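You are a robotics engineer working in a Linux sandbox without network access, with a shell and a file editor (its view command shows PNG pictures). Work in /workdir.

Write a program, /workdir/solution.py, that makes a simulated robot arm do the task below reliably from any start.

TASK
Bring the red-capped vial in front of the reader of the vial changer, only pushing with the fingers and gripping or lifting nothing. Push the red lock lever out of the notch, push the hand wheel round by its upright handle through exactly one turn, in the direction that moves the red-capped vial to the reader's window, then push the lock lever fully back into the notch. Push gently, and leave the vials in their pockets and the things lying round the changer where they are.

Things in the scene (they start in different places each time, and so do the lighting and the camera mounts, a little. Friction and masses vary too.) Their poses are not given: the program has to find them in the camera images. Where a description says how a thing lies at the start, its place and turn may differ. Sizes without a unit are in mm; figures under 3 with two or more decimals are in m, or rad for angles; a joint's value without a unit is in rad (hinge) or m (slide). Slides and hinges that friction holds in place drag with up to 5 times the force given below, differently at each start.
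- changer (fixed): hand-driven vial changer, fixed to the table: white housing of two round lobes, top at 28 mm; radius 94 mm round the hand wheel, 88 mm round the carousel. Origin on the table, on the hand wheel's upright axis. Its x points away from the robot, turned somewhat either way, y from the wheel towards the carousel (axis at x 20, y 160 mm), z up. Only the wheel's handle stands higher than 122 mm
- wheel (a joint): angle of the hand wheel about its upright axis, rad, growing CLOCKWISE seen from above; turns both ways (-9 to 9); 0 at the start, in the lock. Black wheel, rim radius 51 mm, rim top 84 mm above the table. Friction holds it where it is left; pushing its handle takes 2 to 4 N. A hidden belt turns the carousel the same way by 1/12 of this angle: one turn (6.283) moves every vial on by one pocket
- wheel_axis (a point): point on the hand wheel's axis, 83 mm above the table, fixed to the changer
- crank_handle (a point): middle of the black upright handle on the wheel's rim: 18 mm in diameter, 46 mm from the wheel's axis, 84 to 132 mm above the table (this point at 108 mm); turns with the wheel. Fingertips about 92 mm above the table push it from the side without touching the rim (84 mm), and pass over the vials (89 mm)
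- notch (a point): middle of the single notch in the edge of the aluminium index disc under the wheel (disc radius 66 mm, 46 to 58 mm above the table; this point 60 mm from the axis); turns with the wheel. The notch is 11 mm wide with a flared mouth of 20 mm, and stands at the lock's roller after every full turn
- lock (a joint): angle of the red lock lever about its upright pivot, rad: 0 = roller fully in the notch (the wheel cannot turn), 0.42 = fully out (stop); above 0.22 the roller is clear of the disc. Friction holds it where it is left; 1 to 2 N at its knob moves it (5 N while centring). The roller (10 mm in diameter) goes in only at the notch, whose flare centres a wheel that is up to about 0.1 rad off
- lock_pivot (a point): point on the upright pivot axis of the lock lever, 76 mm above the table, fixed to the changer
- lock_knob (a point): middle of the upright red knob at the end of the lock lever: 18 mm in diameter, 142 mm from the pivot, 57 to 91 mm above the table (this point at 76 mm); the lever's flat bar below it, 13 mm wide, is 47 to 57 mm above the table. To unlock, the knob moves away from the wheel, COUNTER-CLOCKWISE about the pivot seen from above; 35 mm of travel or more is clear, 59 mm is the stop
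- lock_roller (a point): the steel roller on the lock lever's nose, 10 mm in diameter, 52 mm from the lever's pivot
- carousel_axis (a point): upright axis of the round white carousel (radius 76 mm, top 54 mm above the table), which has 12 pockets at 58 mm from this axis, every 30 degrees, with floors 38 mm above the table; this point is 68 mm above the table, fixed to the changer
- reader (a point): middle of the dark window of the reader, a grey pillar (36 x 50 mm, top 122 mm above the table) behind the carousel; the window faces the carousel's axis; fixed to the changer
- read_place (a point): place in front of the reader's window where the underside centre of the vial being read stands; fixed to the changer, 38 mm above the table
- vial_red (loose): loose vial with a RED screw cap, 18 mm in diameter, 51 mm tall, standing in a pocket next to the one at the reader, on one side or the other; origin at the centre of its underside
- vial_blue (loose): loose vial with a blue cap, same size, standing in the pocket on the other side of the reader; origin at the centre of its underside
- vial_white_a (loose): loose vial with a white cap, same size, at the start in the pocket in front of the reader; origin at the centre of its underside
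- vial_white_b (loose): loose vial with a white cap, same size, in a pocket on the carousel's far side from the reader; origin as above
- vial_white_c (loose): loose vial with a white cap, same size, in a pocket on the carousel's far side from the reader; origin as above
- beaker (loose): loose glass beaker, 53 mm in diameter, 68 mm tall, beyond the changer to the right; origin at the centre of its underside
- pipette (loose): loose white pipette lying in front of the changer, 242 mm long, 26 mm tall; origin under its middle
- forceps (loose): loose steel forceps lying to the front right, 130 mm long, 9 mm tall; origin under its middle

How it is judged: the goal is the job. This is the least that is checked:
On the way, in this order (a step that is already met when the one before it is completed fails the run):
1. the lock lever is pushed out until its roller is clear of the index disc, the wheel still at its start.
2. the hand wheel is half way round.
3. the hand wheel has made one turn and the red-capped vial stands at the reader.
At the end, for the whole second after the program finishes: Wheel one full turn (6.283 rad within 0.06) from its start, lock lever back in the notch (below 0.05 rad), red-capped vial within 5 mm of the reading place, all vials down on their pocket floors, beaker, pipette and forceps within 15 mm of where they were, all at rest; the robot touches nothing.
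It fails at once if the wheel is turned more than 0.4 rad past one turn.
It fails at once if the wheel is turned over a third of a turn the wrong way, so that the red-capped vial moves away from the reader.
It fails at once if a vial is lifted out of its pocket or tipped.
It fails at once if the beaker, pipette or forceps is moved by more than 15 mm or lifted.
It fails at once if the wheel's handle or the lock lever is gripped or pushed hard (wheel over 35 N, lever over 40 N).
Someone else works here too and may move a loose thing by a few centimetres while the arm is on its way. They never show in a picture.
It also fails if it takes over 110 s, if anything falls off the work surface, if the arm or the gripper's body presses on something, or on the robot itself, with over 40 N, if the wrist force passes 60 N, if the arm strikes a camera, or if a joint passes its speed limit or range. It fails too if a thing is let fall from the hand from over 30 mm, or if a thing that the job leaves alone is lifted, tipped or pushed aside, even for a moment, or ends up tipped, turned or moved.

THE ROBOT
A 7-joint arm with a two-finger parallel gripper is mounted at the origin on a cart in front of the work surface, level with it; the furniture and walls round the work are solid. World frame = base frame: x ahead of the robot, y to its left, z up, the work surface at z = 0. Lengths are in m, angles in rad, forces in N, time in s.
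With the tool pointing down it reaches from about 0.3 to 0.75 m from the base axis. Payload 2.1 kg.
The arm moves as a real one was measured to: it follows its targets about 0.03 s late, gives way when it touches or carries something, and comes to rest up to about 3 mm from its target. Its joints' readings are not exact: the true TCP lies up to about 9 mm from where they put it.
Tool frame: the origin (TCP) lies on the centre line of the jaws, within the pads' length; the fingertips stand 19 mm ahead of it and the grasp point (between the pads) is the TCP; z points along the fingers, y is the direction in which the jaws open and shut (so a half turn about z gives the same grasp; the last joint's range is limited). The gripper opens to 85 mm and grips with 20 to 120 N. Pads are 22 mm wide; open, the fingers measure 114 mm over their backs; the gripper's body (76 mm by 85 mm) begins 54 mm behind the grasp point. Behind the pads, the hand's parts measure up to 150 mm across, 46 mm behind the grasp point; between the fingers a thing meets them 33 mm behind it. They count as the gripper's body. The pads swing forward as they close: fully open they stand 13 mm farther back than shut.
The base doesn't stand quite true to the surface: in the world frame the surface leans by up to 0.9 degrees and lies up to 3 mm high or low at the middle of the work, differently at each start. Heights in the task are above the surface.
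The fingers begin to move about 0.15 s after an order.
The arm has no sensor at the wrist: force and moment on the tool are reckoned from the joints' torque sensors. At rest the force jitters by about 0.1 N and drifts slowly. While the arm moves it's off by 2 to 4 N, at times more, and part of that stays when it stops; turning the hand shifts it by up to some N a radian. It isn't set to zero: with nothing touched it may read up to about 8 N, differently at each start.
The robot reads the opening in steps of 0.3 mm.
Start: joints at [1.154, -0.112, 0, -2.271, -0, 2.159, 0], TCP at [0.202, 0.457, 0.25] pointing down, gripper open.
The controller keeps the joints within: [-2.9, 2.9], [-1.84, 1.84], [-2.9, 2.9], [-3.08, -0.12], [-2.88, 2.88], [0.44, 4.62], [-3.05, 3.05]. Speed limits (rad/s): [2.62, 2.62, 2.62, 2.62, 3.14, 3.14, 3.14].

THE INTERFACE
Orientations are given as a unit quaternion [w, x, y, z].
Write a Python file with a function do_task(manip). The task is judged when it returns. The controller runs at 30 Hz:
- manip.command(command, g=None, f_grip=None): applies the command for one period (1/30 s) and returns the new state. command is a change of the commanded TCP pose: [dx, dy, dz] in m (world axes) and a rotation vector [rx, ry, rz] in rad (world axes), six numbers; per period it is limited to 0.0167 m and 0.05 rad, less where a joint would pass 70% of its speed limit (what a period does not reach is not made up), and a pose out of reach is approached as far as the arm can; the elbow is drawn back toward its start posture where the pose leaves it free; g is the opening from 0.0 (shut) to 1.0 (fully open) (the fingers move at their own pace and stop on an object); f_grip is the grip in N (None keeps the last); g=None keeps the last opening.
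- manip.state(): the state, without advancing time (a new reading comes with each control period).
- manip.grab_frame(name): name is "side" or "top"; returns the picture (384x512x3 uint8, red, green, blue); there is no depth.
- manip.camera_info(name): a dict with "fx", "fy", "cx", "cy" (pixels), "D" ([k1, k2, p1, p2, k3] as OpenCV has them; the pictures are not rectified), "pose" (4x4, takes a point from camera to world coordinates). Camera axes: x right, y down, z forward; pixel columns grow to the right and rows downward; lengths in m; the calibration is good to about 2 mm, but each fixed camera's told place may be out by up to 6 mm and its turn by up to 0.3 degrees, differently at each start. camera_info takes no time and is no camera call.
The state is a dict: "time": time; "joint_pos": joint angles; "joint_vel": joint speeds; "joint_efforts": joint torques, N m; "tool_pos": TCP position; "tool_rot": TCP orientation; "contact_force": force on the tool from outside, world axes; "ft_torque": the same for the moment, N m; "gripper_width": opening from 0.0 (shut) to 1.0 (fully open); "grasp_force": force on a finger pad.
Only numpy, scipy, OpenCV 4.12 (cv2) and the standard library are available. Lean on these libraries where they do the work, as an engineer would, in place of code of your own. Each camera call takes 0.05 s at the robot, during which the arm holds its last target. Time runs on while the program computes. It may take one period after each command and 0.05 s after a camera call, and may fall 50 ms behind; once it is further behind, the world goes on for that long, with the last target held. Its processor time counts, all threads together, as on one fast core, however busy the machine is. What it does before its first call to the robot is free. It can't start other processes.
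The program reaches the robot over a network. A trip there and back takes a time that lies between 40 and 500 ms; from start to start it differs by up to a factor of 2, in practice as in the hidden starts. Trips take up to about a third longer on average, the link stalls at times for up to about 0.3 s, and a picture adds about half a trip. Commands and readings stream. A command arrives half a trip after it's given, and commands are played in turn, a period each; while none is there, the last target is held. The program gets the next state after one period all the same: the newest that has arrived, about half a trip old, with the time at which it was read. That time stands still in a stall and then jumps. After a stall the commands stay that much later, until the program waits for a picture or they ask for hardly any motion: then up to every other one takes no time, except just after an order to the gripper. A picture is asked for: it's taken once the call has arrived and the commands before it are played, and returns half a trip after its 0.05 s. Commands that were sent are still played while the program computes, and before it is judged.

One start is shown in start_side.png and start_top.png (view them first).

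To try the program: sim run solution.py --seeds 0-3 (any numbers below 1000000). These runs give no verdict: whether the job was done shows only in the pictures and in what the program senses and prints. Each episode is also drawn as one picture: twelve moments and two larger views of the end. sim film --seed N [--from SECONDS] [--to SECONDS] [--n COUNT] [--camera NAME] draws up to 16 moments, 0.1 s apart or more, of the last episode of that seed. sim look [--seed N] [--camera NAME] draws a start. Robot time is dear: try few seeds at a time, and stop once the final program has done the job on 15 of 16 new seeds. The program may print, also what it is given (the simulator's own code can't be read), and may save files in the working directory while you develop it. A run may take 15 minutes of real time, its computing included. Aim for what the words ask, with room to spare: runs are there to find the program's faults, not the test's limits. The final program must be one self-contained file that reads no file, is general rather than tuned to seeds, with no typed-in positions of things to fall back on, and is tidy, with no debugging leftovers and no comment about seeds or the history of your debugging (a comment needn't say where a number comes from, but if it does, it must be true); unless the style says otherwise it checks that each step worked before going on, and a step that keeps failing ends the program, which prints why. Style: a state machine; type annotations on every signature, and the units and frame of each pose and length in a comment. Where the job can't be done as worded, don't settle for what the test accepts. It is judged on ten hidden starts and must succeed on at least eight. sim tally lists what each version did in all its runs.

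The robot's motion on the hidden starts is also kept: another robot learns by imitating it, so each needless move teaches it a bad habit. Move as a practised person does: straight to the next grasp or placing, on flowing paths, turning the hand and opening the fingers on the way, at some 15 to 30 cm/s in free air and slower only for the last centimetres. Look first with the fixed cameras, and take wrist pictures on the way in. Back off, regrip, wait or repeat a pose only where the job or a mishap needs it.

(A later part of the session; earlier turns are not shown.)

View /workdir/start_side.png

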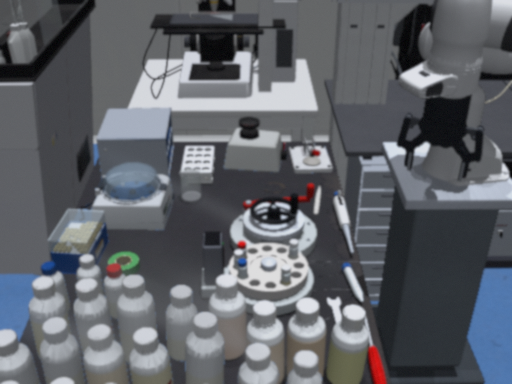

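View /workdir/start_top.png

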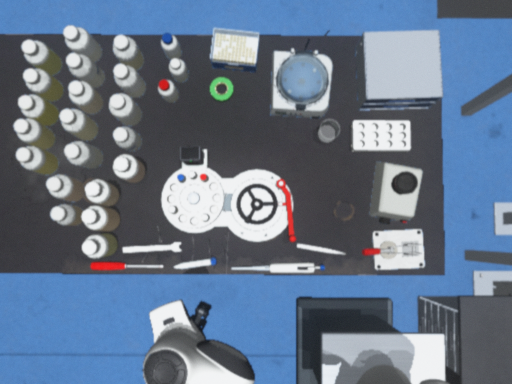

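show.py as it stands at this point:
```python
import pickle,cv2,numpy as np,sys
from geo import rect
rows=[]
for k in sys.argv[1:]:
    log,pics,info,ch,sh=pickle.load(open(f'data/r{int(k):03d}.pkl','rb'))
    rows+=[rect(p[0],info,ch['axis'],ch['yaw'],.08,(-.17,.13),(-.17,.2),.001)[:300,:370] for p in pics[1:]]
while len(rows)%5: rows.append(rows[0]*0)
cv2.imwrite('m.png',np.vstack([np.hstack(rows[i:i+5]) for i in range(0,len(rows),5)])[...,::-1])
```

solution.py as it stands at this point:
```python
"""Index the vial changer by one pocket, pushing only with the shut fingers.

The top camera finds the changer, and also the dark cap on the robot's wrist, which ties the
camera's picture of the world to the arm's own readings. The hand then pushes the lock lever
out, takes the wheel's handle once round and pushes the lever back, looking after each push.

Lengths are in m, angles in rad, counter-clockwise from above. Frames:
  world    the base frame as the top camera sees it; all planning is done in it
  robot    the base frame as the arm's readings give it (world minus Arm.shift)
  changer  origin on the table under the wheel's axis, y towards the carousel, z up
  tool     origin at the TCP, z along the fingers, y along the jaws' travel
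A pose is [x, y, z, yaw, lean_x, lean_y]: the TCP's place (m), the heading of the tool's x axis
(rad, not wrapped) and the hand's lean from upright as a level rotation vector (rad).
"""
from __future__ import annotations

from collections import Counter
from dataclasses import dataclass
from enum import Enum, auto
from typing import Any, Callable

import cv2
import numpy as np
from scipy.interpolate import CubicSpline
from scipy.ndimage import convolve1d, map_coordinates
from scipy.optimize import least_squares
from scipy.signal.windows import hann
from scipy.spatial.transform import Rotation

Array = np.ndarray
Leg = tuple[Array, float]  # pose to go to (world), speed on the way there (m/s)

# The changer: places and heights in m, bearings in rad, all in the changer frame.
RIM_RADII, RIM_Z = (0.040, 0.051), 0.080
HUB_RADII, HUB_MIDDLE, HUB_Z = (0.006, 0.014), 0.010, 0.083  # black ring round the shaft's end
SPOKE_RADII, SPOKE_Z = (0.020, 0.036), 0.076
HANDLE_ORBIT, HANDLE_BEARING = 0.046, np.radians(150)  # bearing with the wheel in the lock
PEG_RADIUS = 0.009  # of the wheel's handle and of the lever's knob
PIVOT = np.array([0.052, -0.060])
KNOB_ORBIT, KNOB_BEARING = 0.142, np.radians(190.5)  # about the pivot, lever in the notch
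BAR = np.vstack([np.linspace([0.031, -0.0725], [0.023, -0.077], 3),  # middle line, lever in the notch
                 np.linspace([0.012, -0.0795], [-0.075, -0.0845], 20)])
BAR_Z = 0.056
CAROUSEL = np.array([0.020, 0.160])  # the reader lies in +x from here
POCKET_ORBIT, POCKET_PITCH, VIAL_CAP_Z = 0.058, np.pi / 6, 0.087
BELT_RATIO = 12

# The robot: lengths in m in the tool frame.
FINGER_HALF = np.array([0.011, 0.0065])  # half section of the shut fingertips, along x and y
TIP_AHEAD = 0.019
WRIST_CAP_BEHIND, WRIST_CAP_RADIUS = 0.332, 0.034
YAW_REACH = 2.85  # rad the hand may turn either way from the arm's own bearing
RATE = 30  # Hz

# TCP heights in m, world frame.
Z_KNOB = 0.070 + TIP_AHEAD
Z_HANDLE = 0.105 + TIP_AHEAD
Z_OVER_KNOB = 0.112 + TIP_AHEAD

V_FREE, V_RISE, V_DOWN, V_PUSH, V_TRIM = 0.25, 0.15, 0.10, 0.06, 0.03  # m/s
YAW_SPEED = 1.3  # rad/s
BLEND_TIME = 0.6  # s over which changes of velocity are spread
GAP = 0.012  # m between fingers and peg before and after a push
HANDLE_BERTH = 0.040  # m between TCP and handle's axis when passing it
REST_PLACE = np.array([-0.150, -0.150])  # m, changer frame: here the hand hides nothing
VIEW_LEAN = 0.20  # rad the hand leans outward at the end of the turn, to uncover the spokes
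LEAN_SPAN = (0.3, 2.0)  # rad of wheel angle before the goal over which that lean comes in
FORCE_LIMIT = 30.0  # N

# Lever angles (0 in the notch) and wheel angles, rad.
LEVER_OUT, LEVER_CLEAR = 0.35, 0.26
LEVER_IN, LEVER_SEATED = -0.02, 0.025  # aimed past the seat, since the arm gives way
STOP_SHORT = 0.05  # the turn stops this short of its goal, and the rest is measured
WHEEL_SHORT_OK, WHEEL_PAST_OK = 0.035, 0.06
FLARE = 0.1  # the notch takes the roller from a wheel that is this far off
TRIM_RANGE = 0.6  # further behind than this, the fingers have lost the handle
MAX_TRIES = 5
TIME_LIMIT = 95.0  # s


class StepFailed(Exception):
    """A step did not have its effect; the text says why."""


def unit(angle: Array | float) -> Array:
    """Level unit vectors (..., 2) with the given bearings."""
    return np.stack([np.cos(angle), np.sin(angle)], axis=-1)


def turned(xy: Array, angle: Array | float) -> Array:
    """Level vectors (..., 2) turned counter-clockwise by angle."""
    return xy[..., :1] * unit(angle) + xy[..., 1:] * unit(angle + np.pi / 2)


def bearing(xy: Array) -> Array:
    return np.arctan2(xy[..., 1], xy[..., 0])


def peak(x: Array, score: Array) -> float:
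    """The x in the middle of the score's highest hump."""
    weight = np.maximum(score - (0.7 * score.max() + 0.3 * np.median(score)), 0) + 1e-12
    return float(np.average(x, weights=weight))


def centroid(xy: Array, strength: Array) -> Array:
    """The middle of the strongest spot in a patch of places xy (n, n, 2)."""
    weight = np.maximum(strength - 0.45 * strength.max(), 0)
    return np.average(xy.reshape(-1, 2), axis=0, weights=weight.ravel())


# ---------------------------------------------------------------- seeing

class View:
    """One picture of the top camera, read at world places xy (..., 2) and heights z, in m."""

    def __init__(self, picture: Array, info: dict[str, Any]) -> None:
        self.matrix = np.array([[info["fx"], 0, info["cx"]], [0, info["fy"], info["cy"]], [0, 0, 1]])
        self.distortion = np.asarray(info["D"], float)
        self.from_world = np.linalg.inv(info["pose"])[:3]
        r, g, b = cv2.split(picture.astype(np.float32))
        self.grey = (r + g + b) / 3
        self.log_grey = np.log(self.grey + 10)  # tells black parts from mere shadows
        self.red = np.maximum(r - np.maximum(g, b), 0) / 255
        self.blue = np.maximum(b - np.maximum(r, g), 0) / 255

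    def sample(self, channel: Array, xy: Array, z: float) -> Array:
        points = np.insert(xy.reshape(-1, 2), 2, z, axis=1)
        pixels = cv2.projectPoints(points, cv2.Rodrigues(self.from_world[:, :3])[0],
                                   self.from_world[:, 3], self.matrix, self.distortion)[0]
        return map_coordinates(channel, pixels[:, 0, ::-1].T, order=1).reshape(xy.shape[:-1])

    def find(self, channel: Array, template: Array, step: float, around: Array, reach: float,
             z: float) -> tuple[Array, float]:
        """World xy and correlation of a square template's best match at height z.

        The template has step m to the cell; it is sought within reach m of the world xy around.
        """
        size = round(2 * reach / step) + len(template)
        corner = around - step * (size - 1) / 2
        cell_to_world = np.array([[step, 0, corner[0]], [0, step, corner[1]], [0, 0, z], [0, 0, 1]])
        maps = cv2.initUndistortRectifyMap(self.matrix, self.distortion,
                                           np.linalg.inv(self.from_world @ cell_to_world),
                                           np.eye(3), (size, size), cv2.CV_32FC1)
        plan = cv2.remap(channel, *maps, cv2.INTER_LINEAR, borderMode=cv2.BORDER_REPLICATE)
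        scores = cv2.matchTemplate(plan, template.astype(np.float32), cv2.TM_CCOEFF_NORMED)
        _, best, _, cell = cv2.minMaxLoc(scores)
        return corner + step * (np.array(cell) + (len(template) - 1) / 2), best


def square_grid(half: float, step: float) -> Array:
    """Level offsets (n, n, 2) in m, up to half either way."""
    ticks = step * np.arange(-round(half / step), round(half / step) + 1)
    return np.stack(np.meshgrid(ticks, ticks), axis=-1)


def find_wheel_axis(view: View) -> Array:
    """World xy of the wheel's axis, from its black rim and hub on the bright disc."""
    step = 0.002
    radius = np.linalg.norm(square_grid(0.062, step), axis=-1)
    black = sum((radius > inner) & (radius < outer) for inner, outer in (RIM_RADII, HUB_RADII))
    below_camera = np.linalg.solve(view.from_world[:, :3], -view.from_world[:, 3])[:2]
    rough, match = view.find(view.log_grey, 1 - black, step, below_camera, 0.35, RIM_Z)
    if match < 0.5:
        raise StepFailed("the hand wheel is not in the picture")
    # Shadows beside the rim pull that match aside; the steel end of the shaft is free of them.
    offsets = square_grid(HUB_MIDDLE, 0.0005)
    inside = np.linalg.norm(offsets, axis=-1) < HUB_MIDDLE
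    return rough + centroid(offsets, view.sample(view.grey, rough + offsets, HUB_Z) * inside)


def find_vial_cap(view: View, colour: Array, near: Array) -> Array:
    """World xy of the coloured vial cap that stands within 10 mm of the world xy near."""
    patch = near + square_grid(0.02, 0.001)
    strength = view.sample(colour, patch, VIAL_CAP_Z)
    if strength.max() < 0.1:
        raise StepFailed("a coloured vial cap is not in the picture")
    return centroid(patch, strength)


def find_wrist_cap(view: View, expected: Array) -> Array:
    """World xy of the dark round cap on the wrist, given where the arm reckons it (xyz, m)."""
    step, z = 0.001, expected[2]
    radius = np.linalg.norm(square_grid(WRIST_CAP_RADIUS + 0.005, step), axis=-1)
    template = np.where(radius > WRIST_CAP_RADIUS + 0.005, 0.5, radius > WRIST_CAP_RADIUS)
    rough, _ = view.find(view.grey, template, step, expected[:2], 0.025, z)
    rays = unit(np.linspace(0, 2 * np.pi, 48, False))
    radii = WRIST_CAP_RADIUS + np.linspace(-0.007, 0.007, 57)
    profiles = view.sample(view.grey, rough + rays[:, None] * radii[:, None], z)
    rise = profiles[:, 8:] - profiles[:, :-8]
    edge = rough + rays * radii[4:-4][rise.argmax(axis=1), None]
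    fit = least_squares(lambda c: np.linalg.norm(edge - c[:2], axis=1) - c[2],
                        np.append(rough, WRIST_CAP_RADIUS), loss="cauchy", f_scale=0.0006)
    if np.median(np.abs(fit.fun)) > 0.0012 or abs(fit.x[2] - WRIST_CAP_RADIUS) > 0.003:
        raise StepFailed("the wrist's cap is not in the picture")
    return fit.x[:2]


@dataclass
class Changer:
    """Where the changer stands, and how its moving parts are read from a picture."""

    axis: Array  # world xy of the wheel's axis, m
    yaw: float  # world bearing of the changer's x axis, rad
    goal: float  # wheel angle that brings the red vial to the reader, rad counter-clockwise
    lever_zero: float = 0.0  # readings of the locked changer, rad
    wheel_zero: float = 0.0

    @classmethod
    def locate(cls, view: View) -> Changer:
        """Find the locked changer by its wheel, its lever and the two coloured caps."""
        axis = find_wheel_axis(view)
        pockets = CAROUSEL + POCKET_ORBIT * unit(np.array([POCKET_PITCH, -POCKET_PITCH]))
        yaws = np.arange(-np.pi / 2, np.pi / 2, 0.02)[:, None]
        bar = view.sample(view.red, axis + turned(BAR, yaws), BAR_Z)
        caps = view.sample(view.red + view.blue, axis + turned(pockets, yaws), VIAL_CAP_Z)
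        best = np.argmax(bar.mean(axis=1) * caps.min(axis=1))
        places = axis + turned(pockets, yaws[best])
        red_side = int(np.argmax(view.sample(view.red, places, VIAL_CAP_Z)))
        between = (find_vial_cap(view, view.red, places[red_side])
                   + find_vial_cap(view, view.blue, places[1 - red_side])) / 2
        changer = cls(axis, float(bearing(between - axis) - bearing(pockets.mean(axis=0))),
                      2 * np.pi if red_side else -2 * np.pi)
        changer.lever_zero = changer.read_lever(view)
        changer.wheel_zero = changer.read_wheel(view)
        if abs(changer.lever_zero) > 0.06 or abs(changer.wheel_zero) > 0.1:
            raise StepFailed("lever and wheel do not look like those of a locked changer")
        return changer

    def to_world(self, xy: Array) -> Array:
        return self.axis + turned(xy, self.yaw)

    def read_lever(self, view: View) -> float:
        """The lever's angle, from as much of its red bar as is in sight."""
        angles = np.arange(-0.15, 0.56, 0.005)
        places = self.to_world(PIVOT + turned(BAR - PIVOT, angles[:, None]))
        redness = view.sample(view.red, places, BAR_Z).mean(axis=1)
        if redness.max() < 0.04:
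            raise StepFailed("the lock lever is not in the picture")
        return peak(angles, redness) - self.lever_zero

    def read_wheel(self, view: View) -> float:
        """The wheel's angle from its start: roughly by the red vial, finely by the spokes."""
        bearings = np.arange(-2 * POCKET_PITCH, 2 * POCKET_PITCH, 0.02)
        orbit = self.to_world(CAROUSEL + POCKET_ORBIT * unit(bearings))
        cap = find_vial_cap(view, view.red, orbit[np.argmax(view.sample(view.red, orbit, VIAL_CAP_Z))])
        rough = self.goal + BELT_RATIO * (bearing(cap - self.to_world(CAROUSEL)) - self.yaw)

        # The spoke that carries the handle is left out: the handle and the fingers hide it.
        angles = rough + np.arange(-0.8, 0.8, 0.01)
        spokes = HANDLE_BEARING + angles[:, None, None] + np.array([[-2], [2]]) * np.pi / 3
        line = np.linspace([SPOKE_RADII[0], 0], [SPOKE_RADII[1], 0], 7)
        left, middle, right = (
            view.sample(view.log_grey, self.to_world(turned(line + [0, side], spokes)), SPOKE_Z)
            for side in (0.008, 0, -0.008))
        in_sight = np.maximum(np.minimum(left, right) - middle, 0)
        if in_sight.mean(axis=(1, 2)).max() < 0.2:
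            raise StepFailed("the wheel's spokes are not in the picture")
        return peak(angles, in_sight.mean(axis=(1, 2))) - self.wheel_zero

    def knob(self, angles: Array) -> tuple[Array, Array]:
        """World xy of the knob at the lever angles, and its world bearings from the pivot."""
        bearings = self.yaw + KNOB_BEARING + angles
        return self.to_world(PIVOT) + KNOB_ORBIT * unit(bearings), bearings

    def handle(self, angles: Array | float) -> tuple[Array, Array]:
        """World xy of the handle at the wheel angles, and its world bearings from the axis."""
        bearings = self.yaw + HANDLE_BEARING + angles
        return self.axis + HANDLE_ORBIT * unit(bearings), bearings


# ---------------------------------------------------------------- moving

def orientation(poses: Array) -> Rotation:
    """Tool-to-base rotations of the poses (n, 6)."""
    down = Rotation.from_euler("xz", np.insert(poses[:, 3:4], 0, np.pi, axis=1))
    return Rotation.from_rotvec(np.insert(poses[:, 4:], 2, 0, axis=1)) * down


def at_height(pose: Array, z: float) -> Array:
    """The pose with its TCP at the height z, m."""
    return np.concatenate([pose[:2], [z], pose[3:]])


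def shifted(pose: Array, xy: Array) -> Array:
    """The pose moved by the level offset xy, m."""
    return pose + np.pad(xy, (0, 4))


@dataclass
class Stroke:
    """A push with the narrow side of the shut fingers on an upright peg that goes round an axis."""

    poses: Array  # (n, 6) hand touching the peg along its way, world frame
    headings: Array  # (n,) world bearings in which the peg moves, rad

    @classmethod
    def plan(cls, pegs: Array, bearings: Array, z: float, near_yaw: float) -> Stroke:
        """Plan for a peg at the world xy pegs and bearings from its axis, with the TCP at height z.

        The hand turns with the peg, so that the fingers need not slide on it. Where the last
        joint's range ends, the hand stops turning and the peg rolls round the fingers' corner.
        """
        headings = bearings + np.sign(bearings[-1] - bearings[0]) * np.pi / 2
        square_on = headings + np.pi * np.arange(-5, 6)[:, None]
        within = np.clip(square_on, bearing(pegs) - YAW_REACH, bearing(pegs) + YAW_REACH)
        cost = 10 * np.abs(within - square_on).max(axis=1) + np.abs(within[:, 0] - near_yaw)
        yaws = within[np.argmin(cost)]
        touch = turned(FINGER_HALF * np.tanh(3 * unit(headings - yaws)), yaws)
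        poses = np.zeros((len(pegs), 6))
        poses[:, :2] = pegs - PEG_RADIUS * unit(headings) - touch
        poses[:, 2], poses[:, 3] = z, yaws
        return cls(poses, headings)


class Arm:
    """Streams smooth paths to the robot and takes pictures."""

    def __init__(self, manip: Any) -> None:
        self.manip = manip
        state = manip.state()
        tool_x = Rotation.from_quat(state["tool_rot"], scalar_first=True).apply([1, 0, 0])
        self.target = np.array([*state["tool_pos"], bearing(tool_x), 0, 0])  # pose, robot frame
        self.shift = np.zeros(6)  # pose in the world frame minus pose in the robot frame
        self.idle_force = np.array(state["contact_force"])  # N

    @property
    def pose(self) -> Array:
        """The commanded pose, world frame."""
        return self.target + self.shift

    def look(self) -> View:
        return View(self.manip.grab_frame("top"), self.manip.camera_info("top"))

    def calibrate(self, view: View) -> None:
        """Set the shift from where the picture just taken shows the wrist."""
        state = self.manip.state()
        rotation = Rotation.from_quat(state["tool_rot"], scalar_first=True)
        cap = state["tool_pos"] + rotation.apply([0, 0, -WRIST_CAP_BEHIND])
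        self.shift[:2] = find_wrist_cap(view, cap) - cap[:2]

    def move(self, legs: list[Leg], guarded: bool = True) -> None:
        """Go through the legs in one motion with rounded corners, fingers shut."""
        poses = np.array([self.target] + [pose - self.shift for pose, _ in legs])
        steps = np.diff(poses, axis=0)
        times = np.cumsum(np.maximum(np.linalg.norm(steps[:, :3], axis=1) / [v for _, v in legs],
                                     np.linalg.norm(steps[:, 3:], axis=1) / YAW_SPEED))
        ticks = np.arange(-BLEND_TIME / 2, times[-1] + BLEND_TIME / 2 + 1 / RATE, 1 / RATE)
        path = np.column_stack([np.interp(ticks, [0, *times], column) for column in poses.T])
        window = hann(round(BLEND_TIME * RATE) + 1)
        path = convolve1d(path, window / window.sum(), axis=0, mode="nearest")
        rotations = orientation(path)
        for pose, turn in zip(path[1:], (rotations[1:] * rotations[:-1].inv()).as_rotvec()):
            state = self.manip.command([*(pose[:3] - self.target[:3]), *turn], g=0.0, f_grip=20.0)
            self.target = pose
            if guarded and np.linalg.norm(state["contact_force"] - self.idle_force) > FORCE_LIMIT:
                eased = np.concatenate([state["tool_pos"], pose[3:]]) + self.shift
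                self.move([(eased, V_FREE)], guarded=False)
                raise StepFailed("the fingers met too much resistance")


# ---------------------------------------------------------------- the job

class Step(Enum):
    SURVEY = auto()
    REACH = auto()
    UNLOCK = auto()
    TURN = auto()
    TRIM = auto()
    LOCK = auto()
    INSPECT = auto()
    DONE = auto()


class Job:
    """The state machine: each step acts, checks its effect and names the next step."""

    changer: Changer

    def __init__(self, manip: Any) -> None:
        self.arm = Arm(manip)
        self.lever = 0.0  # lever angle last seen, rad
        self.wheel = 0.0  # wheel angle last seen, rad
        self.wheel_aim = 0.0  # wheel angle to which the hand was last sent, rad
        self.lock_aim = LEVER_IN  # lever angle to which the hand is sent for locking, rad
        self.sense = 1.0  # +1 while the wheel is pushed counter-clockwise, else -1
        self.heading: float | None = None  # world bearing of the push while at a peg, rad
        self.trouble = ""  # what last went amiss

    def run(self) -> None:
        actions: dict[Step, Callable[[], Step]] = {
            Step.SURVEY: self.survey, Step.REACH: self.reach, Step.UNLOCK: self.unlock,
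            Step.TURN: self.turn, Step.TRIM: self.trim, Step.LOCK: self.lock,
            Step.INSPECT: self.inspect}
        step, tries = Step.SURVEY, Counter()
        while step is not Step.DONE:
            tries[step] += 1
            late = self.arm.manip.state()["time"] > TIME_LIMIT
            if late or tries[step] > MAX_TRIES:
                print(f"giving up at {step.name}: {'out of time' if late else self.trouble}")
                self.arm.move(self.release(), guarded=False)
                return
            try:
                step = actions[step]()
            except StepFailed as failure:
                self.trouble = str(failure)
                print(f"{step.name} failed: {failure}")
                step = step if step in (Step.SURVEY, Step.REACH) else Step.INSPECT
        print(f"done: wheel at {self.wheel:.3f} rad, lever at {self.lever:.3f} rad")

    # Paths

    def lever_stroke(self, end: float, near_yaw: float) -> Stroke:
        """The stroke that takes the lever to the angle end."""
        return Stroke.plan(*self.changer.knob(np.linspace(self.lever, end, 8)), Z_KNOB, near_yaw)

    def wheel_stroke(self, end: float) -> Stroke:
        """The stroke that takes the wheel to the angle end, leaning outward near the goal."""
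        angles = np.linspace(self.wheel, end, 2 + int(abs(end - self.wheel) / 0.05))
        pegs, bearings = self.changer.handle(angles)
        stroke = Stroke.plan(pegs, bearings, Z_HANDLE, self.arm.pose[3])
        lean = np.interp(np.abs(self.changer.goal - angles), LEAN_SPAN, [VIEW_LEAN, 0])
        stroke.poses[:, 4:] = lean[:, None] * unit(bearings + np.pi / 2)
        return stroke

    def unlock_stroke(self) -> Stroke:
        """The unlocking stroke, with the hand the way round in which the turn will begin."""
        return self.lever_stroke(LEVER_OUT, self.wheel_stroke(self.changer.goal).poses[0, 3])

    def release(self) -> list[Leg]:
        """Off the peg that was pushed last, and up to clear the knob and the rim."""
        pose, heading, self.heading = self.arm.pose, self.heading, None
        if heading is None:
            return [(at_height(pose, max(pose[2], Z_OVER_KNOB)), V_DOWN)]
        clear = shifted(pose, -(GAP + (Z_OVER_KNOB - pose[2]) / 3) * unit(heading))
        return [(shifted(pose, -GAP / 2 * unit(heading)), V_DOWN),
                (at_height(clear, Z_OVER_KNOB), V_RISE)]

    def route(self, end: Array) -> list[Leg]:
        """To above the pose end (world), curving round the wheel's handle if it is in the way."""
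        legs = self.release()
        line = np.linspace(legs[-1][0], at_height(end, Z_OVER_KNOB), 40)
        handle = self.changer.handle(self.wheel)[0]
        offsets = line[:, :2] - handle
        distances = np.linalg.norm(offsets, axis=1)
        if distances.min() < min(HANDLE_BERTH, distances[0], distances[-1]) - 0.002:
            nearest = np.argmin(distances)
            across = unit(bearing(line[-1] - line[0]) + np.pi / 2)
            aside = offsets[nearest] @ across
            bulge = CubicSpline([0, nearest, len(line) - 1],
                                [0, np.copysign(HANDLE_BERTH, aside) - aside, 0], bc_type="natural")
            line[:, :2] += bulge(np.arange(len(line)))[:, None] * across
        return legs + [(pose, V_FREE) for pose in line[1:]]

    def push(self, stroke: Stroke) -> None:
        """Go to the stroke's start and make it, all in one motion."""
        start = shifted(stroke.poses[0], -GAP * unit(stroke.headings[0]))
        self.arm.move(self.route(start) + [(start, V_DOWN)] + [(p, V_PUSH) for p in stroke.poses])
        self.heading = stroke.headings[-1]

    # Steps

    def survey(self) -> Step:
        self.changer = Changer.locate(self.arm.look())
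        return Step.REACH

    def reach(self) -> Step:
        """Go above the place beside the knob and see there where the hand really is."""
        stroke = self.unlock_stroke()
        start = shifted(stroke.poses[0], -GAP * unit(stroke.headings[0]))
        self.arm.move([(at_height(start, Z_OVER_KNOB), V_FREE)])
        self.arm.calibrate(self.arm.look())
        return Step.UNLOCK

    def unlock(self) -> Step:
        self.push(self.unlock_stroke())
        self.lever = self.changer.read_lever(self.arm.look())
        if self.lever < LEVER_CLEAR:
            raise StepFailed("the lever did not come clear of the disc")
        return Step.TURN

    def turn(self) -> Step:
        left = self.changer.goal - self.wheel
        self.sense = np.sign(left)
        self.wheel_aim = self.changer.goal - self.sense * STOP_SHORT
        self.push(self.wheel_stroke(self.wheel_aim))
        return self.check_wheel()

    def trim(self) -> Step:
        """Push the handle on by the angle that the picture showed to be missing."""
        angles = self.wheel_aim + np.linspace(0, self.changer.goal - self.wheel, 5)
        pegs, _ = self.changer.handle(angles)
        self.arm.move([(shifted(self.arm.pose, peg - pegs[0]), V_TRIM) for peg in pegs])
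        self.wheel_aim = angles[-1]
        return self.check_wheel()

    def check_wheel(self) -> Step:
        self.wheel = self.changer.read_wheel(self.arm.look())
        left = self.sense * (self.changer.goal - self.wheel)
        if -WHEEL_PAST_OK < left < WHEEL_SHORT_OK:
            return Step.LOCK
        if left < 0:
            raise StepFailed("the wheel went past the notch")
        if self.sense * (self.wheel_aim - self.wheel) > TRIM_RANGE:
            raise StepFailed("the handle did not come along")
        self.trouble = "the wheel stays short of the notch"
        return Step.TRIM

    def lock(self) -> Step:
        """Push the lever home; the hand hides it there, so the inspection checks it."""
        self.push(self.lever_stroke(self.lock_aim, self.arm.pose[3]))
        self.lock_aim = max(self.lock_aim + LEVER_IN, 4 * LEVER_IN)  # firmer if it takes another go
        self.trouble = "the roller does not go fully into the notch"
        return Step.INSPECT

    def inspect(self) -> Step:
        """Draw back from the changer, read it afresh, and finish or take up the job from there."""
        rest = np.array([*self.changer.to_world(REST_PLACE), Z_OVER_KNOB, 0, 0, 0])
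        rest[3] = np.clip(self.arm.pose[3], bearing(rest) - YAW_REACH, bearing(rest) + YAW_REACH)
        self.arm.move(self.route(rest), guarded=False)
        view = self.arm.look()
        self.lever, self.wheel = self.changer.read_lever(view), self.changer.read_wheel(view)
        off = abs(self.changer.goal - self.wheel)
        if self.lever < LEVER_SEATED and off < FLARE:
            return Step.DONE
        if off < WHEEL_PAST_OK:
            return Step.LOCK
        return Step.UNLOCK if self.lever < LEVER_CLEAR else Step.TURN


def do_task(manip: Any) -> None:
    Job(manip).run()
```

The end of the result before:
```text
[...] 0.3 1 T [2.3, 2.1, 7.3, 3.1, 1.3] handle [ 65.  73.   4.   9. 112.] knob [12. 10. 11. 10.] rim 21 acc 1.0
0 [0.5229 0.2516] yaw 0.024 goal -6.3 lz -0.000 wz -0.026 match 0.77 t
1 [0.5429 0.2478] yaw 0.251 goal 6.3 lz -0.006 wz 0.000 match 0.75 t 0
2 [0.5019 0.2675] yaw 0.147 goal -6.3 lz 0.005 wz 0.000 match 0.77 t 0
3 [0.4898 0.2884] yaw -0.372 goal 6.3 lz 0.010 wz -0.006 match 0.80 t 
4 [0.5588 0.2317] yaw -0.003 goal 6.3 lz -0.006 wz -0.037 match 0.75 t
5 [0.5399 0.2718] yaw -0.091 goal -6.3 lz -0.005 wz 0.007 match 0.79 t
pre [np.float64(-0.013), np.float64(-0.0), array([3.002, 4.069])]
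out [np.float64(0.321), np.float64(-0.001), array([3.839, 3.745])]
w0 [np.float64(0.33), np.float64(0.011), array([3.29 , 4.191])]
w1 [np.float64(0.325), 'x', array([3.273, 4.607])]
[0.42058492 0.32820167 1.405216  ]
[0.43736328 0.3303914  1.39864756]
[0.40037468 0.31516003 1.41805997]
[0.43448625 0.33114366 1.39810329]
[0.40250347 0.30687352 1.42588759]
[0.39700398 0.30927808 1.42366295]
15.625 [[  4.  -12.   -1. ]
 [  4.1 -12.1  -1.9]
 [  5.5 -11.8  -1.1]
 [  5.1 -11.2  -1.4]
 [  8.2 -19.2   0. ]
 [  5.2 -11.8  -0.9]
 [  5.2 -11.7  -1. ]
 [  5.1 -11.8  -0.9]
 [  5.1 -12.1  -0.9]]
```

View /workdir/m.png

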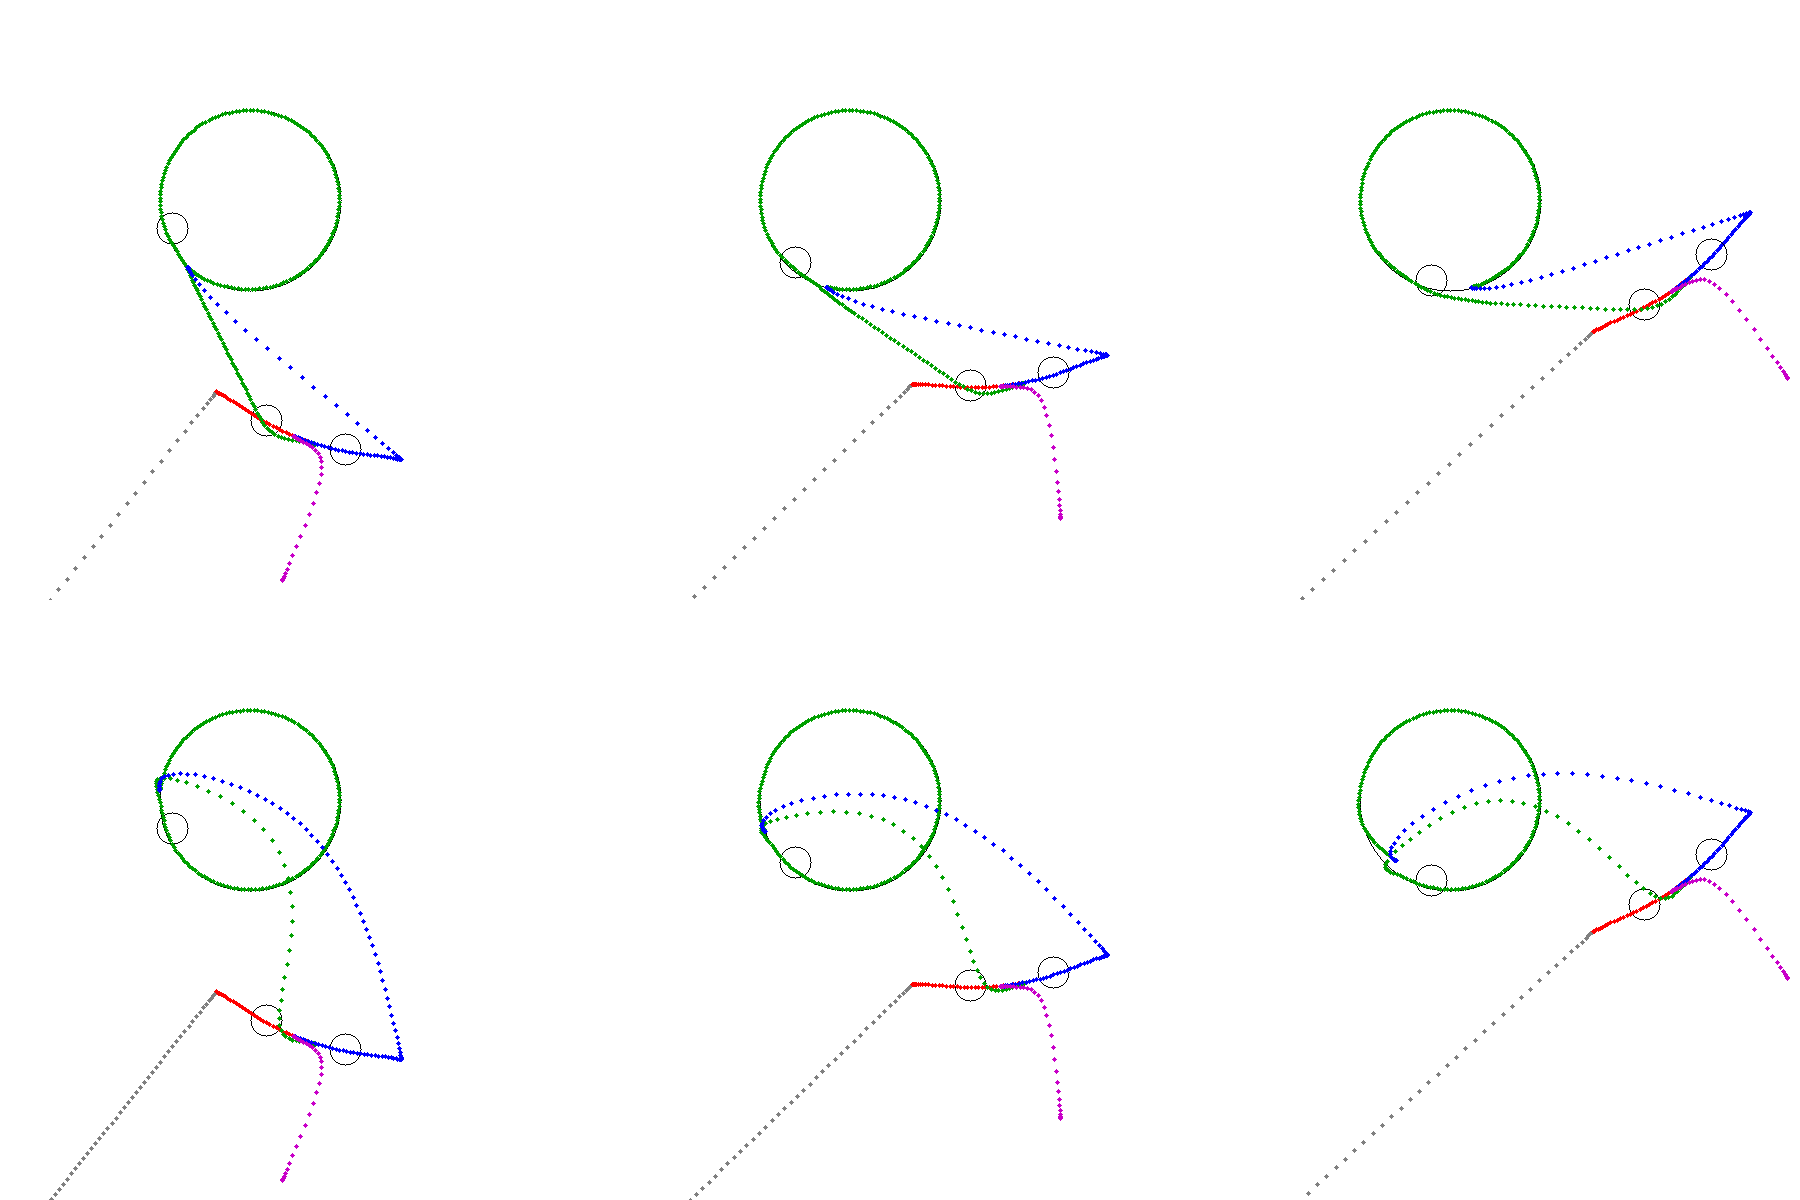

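```bash
cd /workdir; python3 - <<'E'
s=open('solution.py').read()
def R(a,b):
    global s
    assert a in s,a
    s=s.replace(a,b)
R("HANDLE_BERTH = 0.040","HANDLE_BERTH = 0.046")
R("from collections import Counter","from collections import Counter, deque")
R('''        self.idle_force =''','''        self.give = np.zeros(2)  # level offset of the TCP from its target when last at rest, m
        self.idle_force =''')
R('''        return View(self.manip.grab_frame("top"), self.manip.camera_info("top"))
''','''        """Take a picture, which happens once the arm has played all its commands."""
        picture = self.manip.grab_frame("top")
        self.give = self.manip.state()["tool_pos"][:2] - self.target[:2]
        return View(picture, self.manip.camera_info("top"))
''')
R('''        rotations = orientation(path)
''','''        rotations = orientation(path)
        forces = deque([0.0] * 5, maxlen=5)  # N; their median ignores single spikes
        self.give = np.zeros(2)
''')
R('''            if guarded and np.linalg.norm(state["contact_force"] - self.idle_force) > FORCE_LIMIT:
''','''            forces.append(np.linalg.norm(state["contact_force"] - self.idle_force))
            if guarded and np.median(forces) > FORCE_LIMIT:
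''')
R("pose, heading, self.heading = self.arm.pose, self.heading, None","pose, heading, self.heading = shifted(self.arm.pose, self.arm.give), self.heading, None")
open('solution.py','w').write(s)
E
sed -i 's/^def gap/S.Arm.give=0\ndef gap/' t4.py; python3 t4.py; cat solution.py wrap.txt > dbg.py; sim run dbg.py --seeds 20-25 | grep -v drawn; python3 show.py 2 3 4 5 6 7
```

View /workdir/m.png

```text
-0.7 -1 T [1.8, 2.1, 8.0, 2.8, 1.3] handle [ 73.  73.  12.  28. 112.] knob [12. 10. 10. 10.] rim 21 acc 0.9
-0.7 1 T [3.1, 2.1, 7.3, 3.8, 1.3] handle [ 73.  73.   8.  10. 112.] knob [12. 10. 11. 10.] rim 21 acc 1.0
-0.2 -1 T [1.9, 2.1, 7.6, 3.0, 1.3] handle [ 73.  73.  14.  25. 112.] knob [12. 10. 11. 10.] rim 21 acc 0.9
-0.2 1 T [2.7, 2.1, 7.3, 3.4, 1.3] handle [ 73.  73.   5.  12. 112.] knob [12. 10. 11. 10.] rim 21 acc 1.0
0.3 -1 T [2.1, 2.1, 7.2, 3.0, 1.3] handle [ 63.  73.  16.  25. 112.] knob [12. 10. 11. 10.] rim 21 acc 0.9
0.3 1 T [2.3, 2.1, 7.3, 3.1, 1.3] handle [ 65.  73.   5.  10. 112.] knob [12. 10. 11. 10.] rim 21 acc 1.0
seed 20: ran (19.69 s)
  peaks (forces smoothed over 0.04 s; joint_speed as a share of its limit): {'wrist_N': 6.46, 'joint_speed': 0.5}
  printed:
    survey  t=0.2 lever=0.000 wheel=0.000 aim=0.000 defl=[ 0. -0.  0.] F=[0.1 0.1 0.1]
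    reach   t=3.1 lever=0.000 wheel=0.000 aim=0.000 defl=[0.7 0.1 0.2] F=[ 3.6 -3.9  2.4]
    unlock  t=5.4 lever=0.362 wheel=0.000 aim=0.000 defl=[-2.   2.6  1.3] F=[-1.1 -0.8  4.8]
    turn    t=13.2 lever=0.362 wheel=6.309 aim=6.233 defl=[3.1 1.1 1.8] F=[ 0.9 -1.5  1.4]
    lock    t=16.5 lever=0.362 wheel=6.309 aim=6.233 defl=[ 2.4 -2.2 -0.8] F=[ 1.5 -5.  -1.4]
    inspect t=18.0 lever=0.019 wheel=6.299 aim=6.233 defl=[-0.8  1.1  0.8] F=[-0.6 -0.1  0.3]
    done: wheel at 6.299 rad, lever at 0.019 rad
    axis [0.529 0.23 ] yaw 0.17 shift [-1.1 -0.1] q7 -2.60 2.39 Fmax 8.7
seed 21: ran (21.77 s)
  peaks (forces smoothed over 0.04 s; joint_speed as a share of its limit): {'wrist_N': 5.78, 'joint_speed': 0.44}
  printed:
    survey  t=0.2 lever=0.000 wheel=0.000 aim=0.000 defl=[0. 0. 0.] F=[ 0.1 -0.  -0. ]
    reach   t=3.5 lever=0.000 wheel=0.000 aim=0.000 defl=[-0.3  0.7  0.7] F=[0.  0.5 1.2]
    unlock  t=6.0 lever=0.337 wheel=0.000 aim=0.000 defl=[-0.7  3.   0. ] F=[-2.1  3.6 -0.7]
    turn    t=13.8 lever=0.337 wheel=6.192 aim=6.233 defl=[2.1 0.7 1. ] F=[ 4.3 -0.3  1.1]
    trim    t=14.9 lever=0.337 wheel=6.266 aim=6.324 defl=[2.2 1.8 1. ] F=[2.  2.5 1.7]
    lock    t=18.5 lever=0.337 wheel=6.266 aim=6.324 defl=[ 0.2 -3.5  0.4] F=[ 3.1 -5.6  1.6]
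    inspect t=20.1 lever=-0.000 wheel=6.272 aim=6.324 defl=[-0.1 -0.2  0.4] F=[ 3.   0.2 -0.7]
    done: wheel at 6.272 rad, lever at -0.000 rad
    axis [0.49  0.254] yaw -0.36 shift [2.3 7.2] q7 -2.55 2.84 Fmax 10.9
seed 22: ran (21.12 s)
  peaks (forces smoothed over 0.04 s; joint_speed as a share of its limit): {'wrist_N': 6.95, 'joint_speed': 0.5}
  printed:
    survey  t=0.2 lever=0.000 wheel=0.000 aim=0.000 defl=[0. 0. 0.] F=[-0.4 -0.1 -0. ]
    reach   t=3.1 lever=0.000 wheel=0.000 aim=0.000 defl=[-0.1  0.4  0.5] F=[-0.9  1.1  0.3]
    unlock  t=5.7 lever=0.358 wheel=0.000 aim=0.000 defl=[-1.7  2.1  0.9] F=[-2.9  3.2  4.2]
    turn    t=13.5 lever=0.358 wheel=6.244 aim=6.233 defl=[2.5 1.5 1.9] F=[3.3 2.8 3.2]
    trim    t=14.5 lever=0.358 wheel=6.271 aim=6.273 defl=[2.6 2.1 2. ] F=[3.  2.3 3.3]
    lock    t=17.8 lever=0.358 wheel=6.271 aim=6.273 defl=[ 3.1 -2.5 -0.4] F=[ 4.6 -5.2 -2.3]
    inspect t=19.4 lever=0.003 wheel=6.272 aim=6.273 defl=[-0.4  1.2  0.7] F=[ 0.1  1.1 -0.5]
    done: wheel at 6.272 rad, lever at 0.003 rad
    axis [0.518 0.211] yaw 0.16 shift [-2.5  1.3] q7 -2.61 2.39 Fmax 9.9
seed 23: ran (20.17 s)
  peaks (forces smoothed over 0.04 s; joint_speed as a share of its limit): {'wrist_N': 5.51, 'joint_speed': 0.57}
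  printed:
    survey  t=0.2 lever=0.000 wheel=0.000 aim=0.000 defl=[0. 0. 0.] F=[ 0.2 -0.  -0.2]
    reach   t=2.3 lever=0.000 wheel=0.000 aim=0.000 defl=[-0.4  0.1  0.1] F=[-1.4  0.5  0.3]
    unlock  t=4.7 lever=0.323 wheel=0.000 aim=0.000 defl=[-0.5  3.6 -0.3] F=[-1.5  8.1 -1.6]
    turn    t=13.0 lever=0.323 wheel=-6.210 aim=-6.233 defl=[ 0.9 -1.2  0.1] F=[-7.1 -1.8 -1.1]
    trim    t=14.0 lever=0.323 wheel=-6.270 aim=-6.307 defl=[-0.  -1.4  0.2] F=[-7.7 -4.2 -1.4]
    lock    t=16.9 lever=0.323 wheel=-6.270 aim=-6.307 defl=[-0.2 -2.1  0.8] F=[-7.  -5.7  1.6]
    inspect t=18.6 lever=-0.000 wheel=-6.281 aim=-6.307 defl=[-0.3  0.6  1. ] F=[-6.4  0.4 -0.4]
    done: wheel at -6.281 rad, lever at -0.000 rad
    axis [0.52  0.286] yaw -0.36 shift [-0.8  1. ] q7 -2.84 3.01 Fmax 11.7
seed 24: ran (20.76 s)
  peaks (forces smoothed over 0.04 s; joint_speed as a share of its limit): {'wrist_N': 6.63, 'joint_speed': 0.46}
  printed:
    survey  t=0.2 lever=0.000 wheel=0.000 aim=0.000 defl=[-0. -0.  0.] F=[ 0.  -0.1 -0.2]
    reach   t=3.1 lever=0.000 wheel=0.000 aim=0.000 defl=[0.1 0.9 0.9] F=[-0.2  1.7 -0.6]
    unlock  t=5.5 lever=0.311 wheel=0.000 aim=0.000 defl=[-1.6  4.  -0.7] F=[-1.9  7.  -3.9]
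    turn    t=13.2 lever=0.311 wheel=6.202 aim=6.233 defl=[2.2 1.  1. ] F=[ 2.2 -0.4  1.8]
    trim    t=14.2 lever=0.311 wheel=6.267 aim=6.314 defl=[2.1 1.9 1. ] F=[2.6 1.7 2.2]
    lock    t=17.7 lever=0.311 wheel=6.267 aim=6.314 defl=[ 1.6 -3.6  1.1] F=[ 0.4 -7.3  1.3]
    inspect t=19.2 lever=0.000 wheel=6.273 aim=6.314 defl=[-0.2 -0.5  0.4] F=[-0.1  0.9 -0.1]
    done: wheel at 6.273 rad, lever at 0.000 rad
    axis [0.441 0.349] yaw -0.10 shift [-5.6  9.9] q7 -2.56 2.83 Fmax 9.9
seed 25: ran (19.73 s)
  peaks (forces smoothed over 0.04 s; joint_speed as a share of its limit): {'wrist_N': 7.53, 'joint_speed': 0.5}
  printed:
    survey  t=0.2 lever=0.000 wheel=0.000 aim=0.000 defl=[0. 0. 0.] F=[ 0.2 -0.1 -0.2]
    reach   t=3.0 lever=0.000 wheel=0.000 aim=0.000 defl=[-0.1  0.6  0.4] F=[-1.9  0.4  1.7]
    unlock  t=5.4 lever=0.335 wheel=0.000 aim=0.000 defl=[-3.2  3.1  0.8] F=[-8.   3.7  4.9]
    turn    t=13.3 lever=0.335 wheel=6.320 aim=6.233 defl=[3.5 0.7 2.1] F=[3.8 1.4 2.3]
    lock    t=16.5 lever=0.335 wheel=6.320 aim=6.233 defl=[ 3.3 -2.4 -0.4] F=[ 3.3 -4.1 -1.1]
    inspect t=18.1 lever=0.008 wheel=6.294 aim=6.233 defl=[-0.8  1.1  0.8] F=[ 0.2 -0.3  3.1]
    done: wheel at 6.294 rad, lever at 0.008 rad
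    axis [0.537 0.226] yaw 0.17 shift [-2.9  3.1] q7 -2.60 2.38 Fmax 12.4
6 run
```

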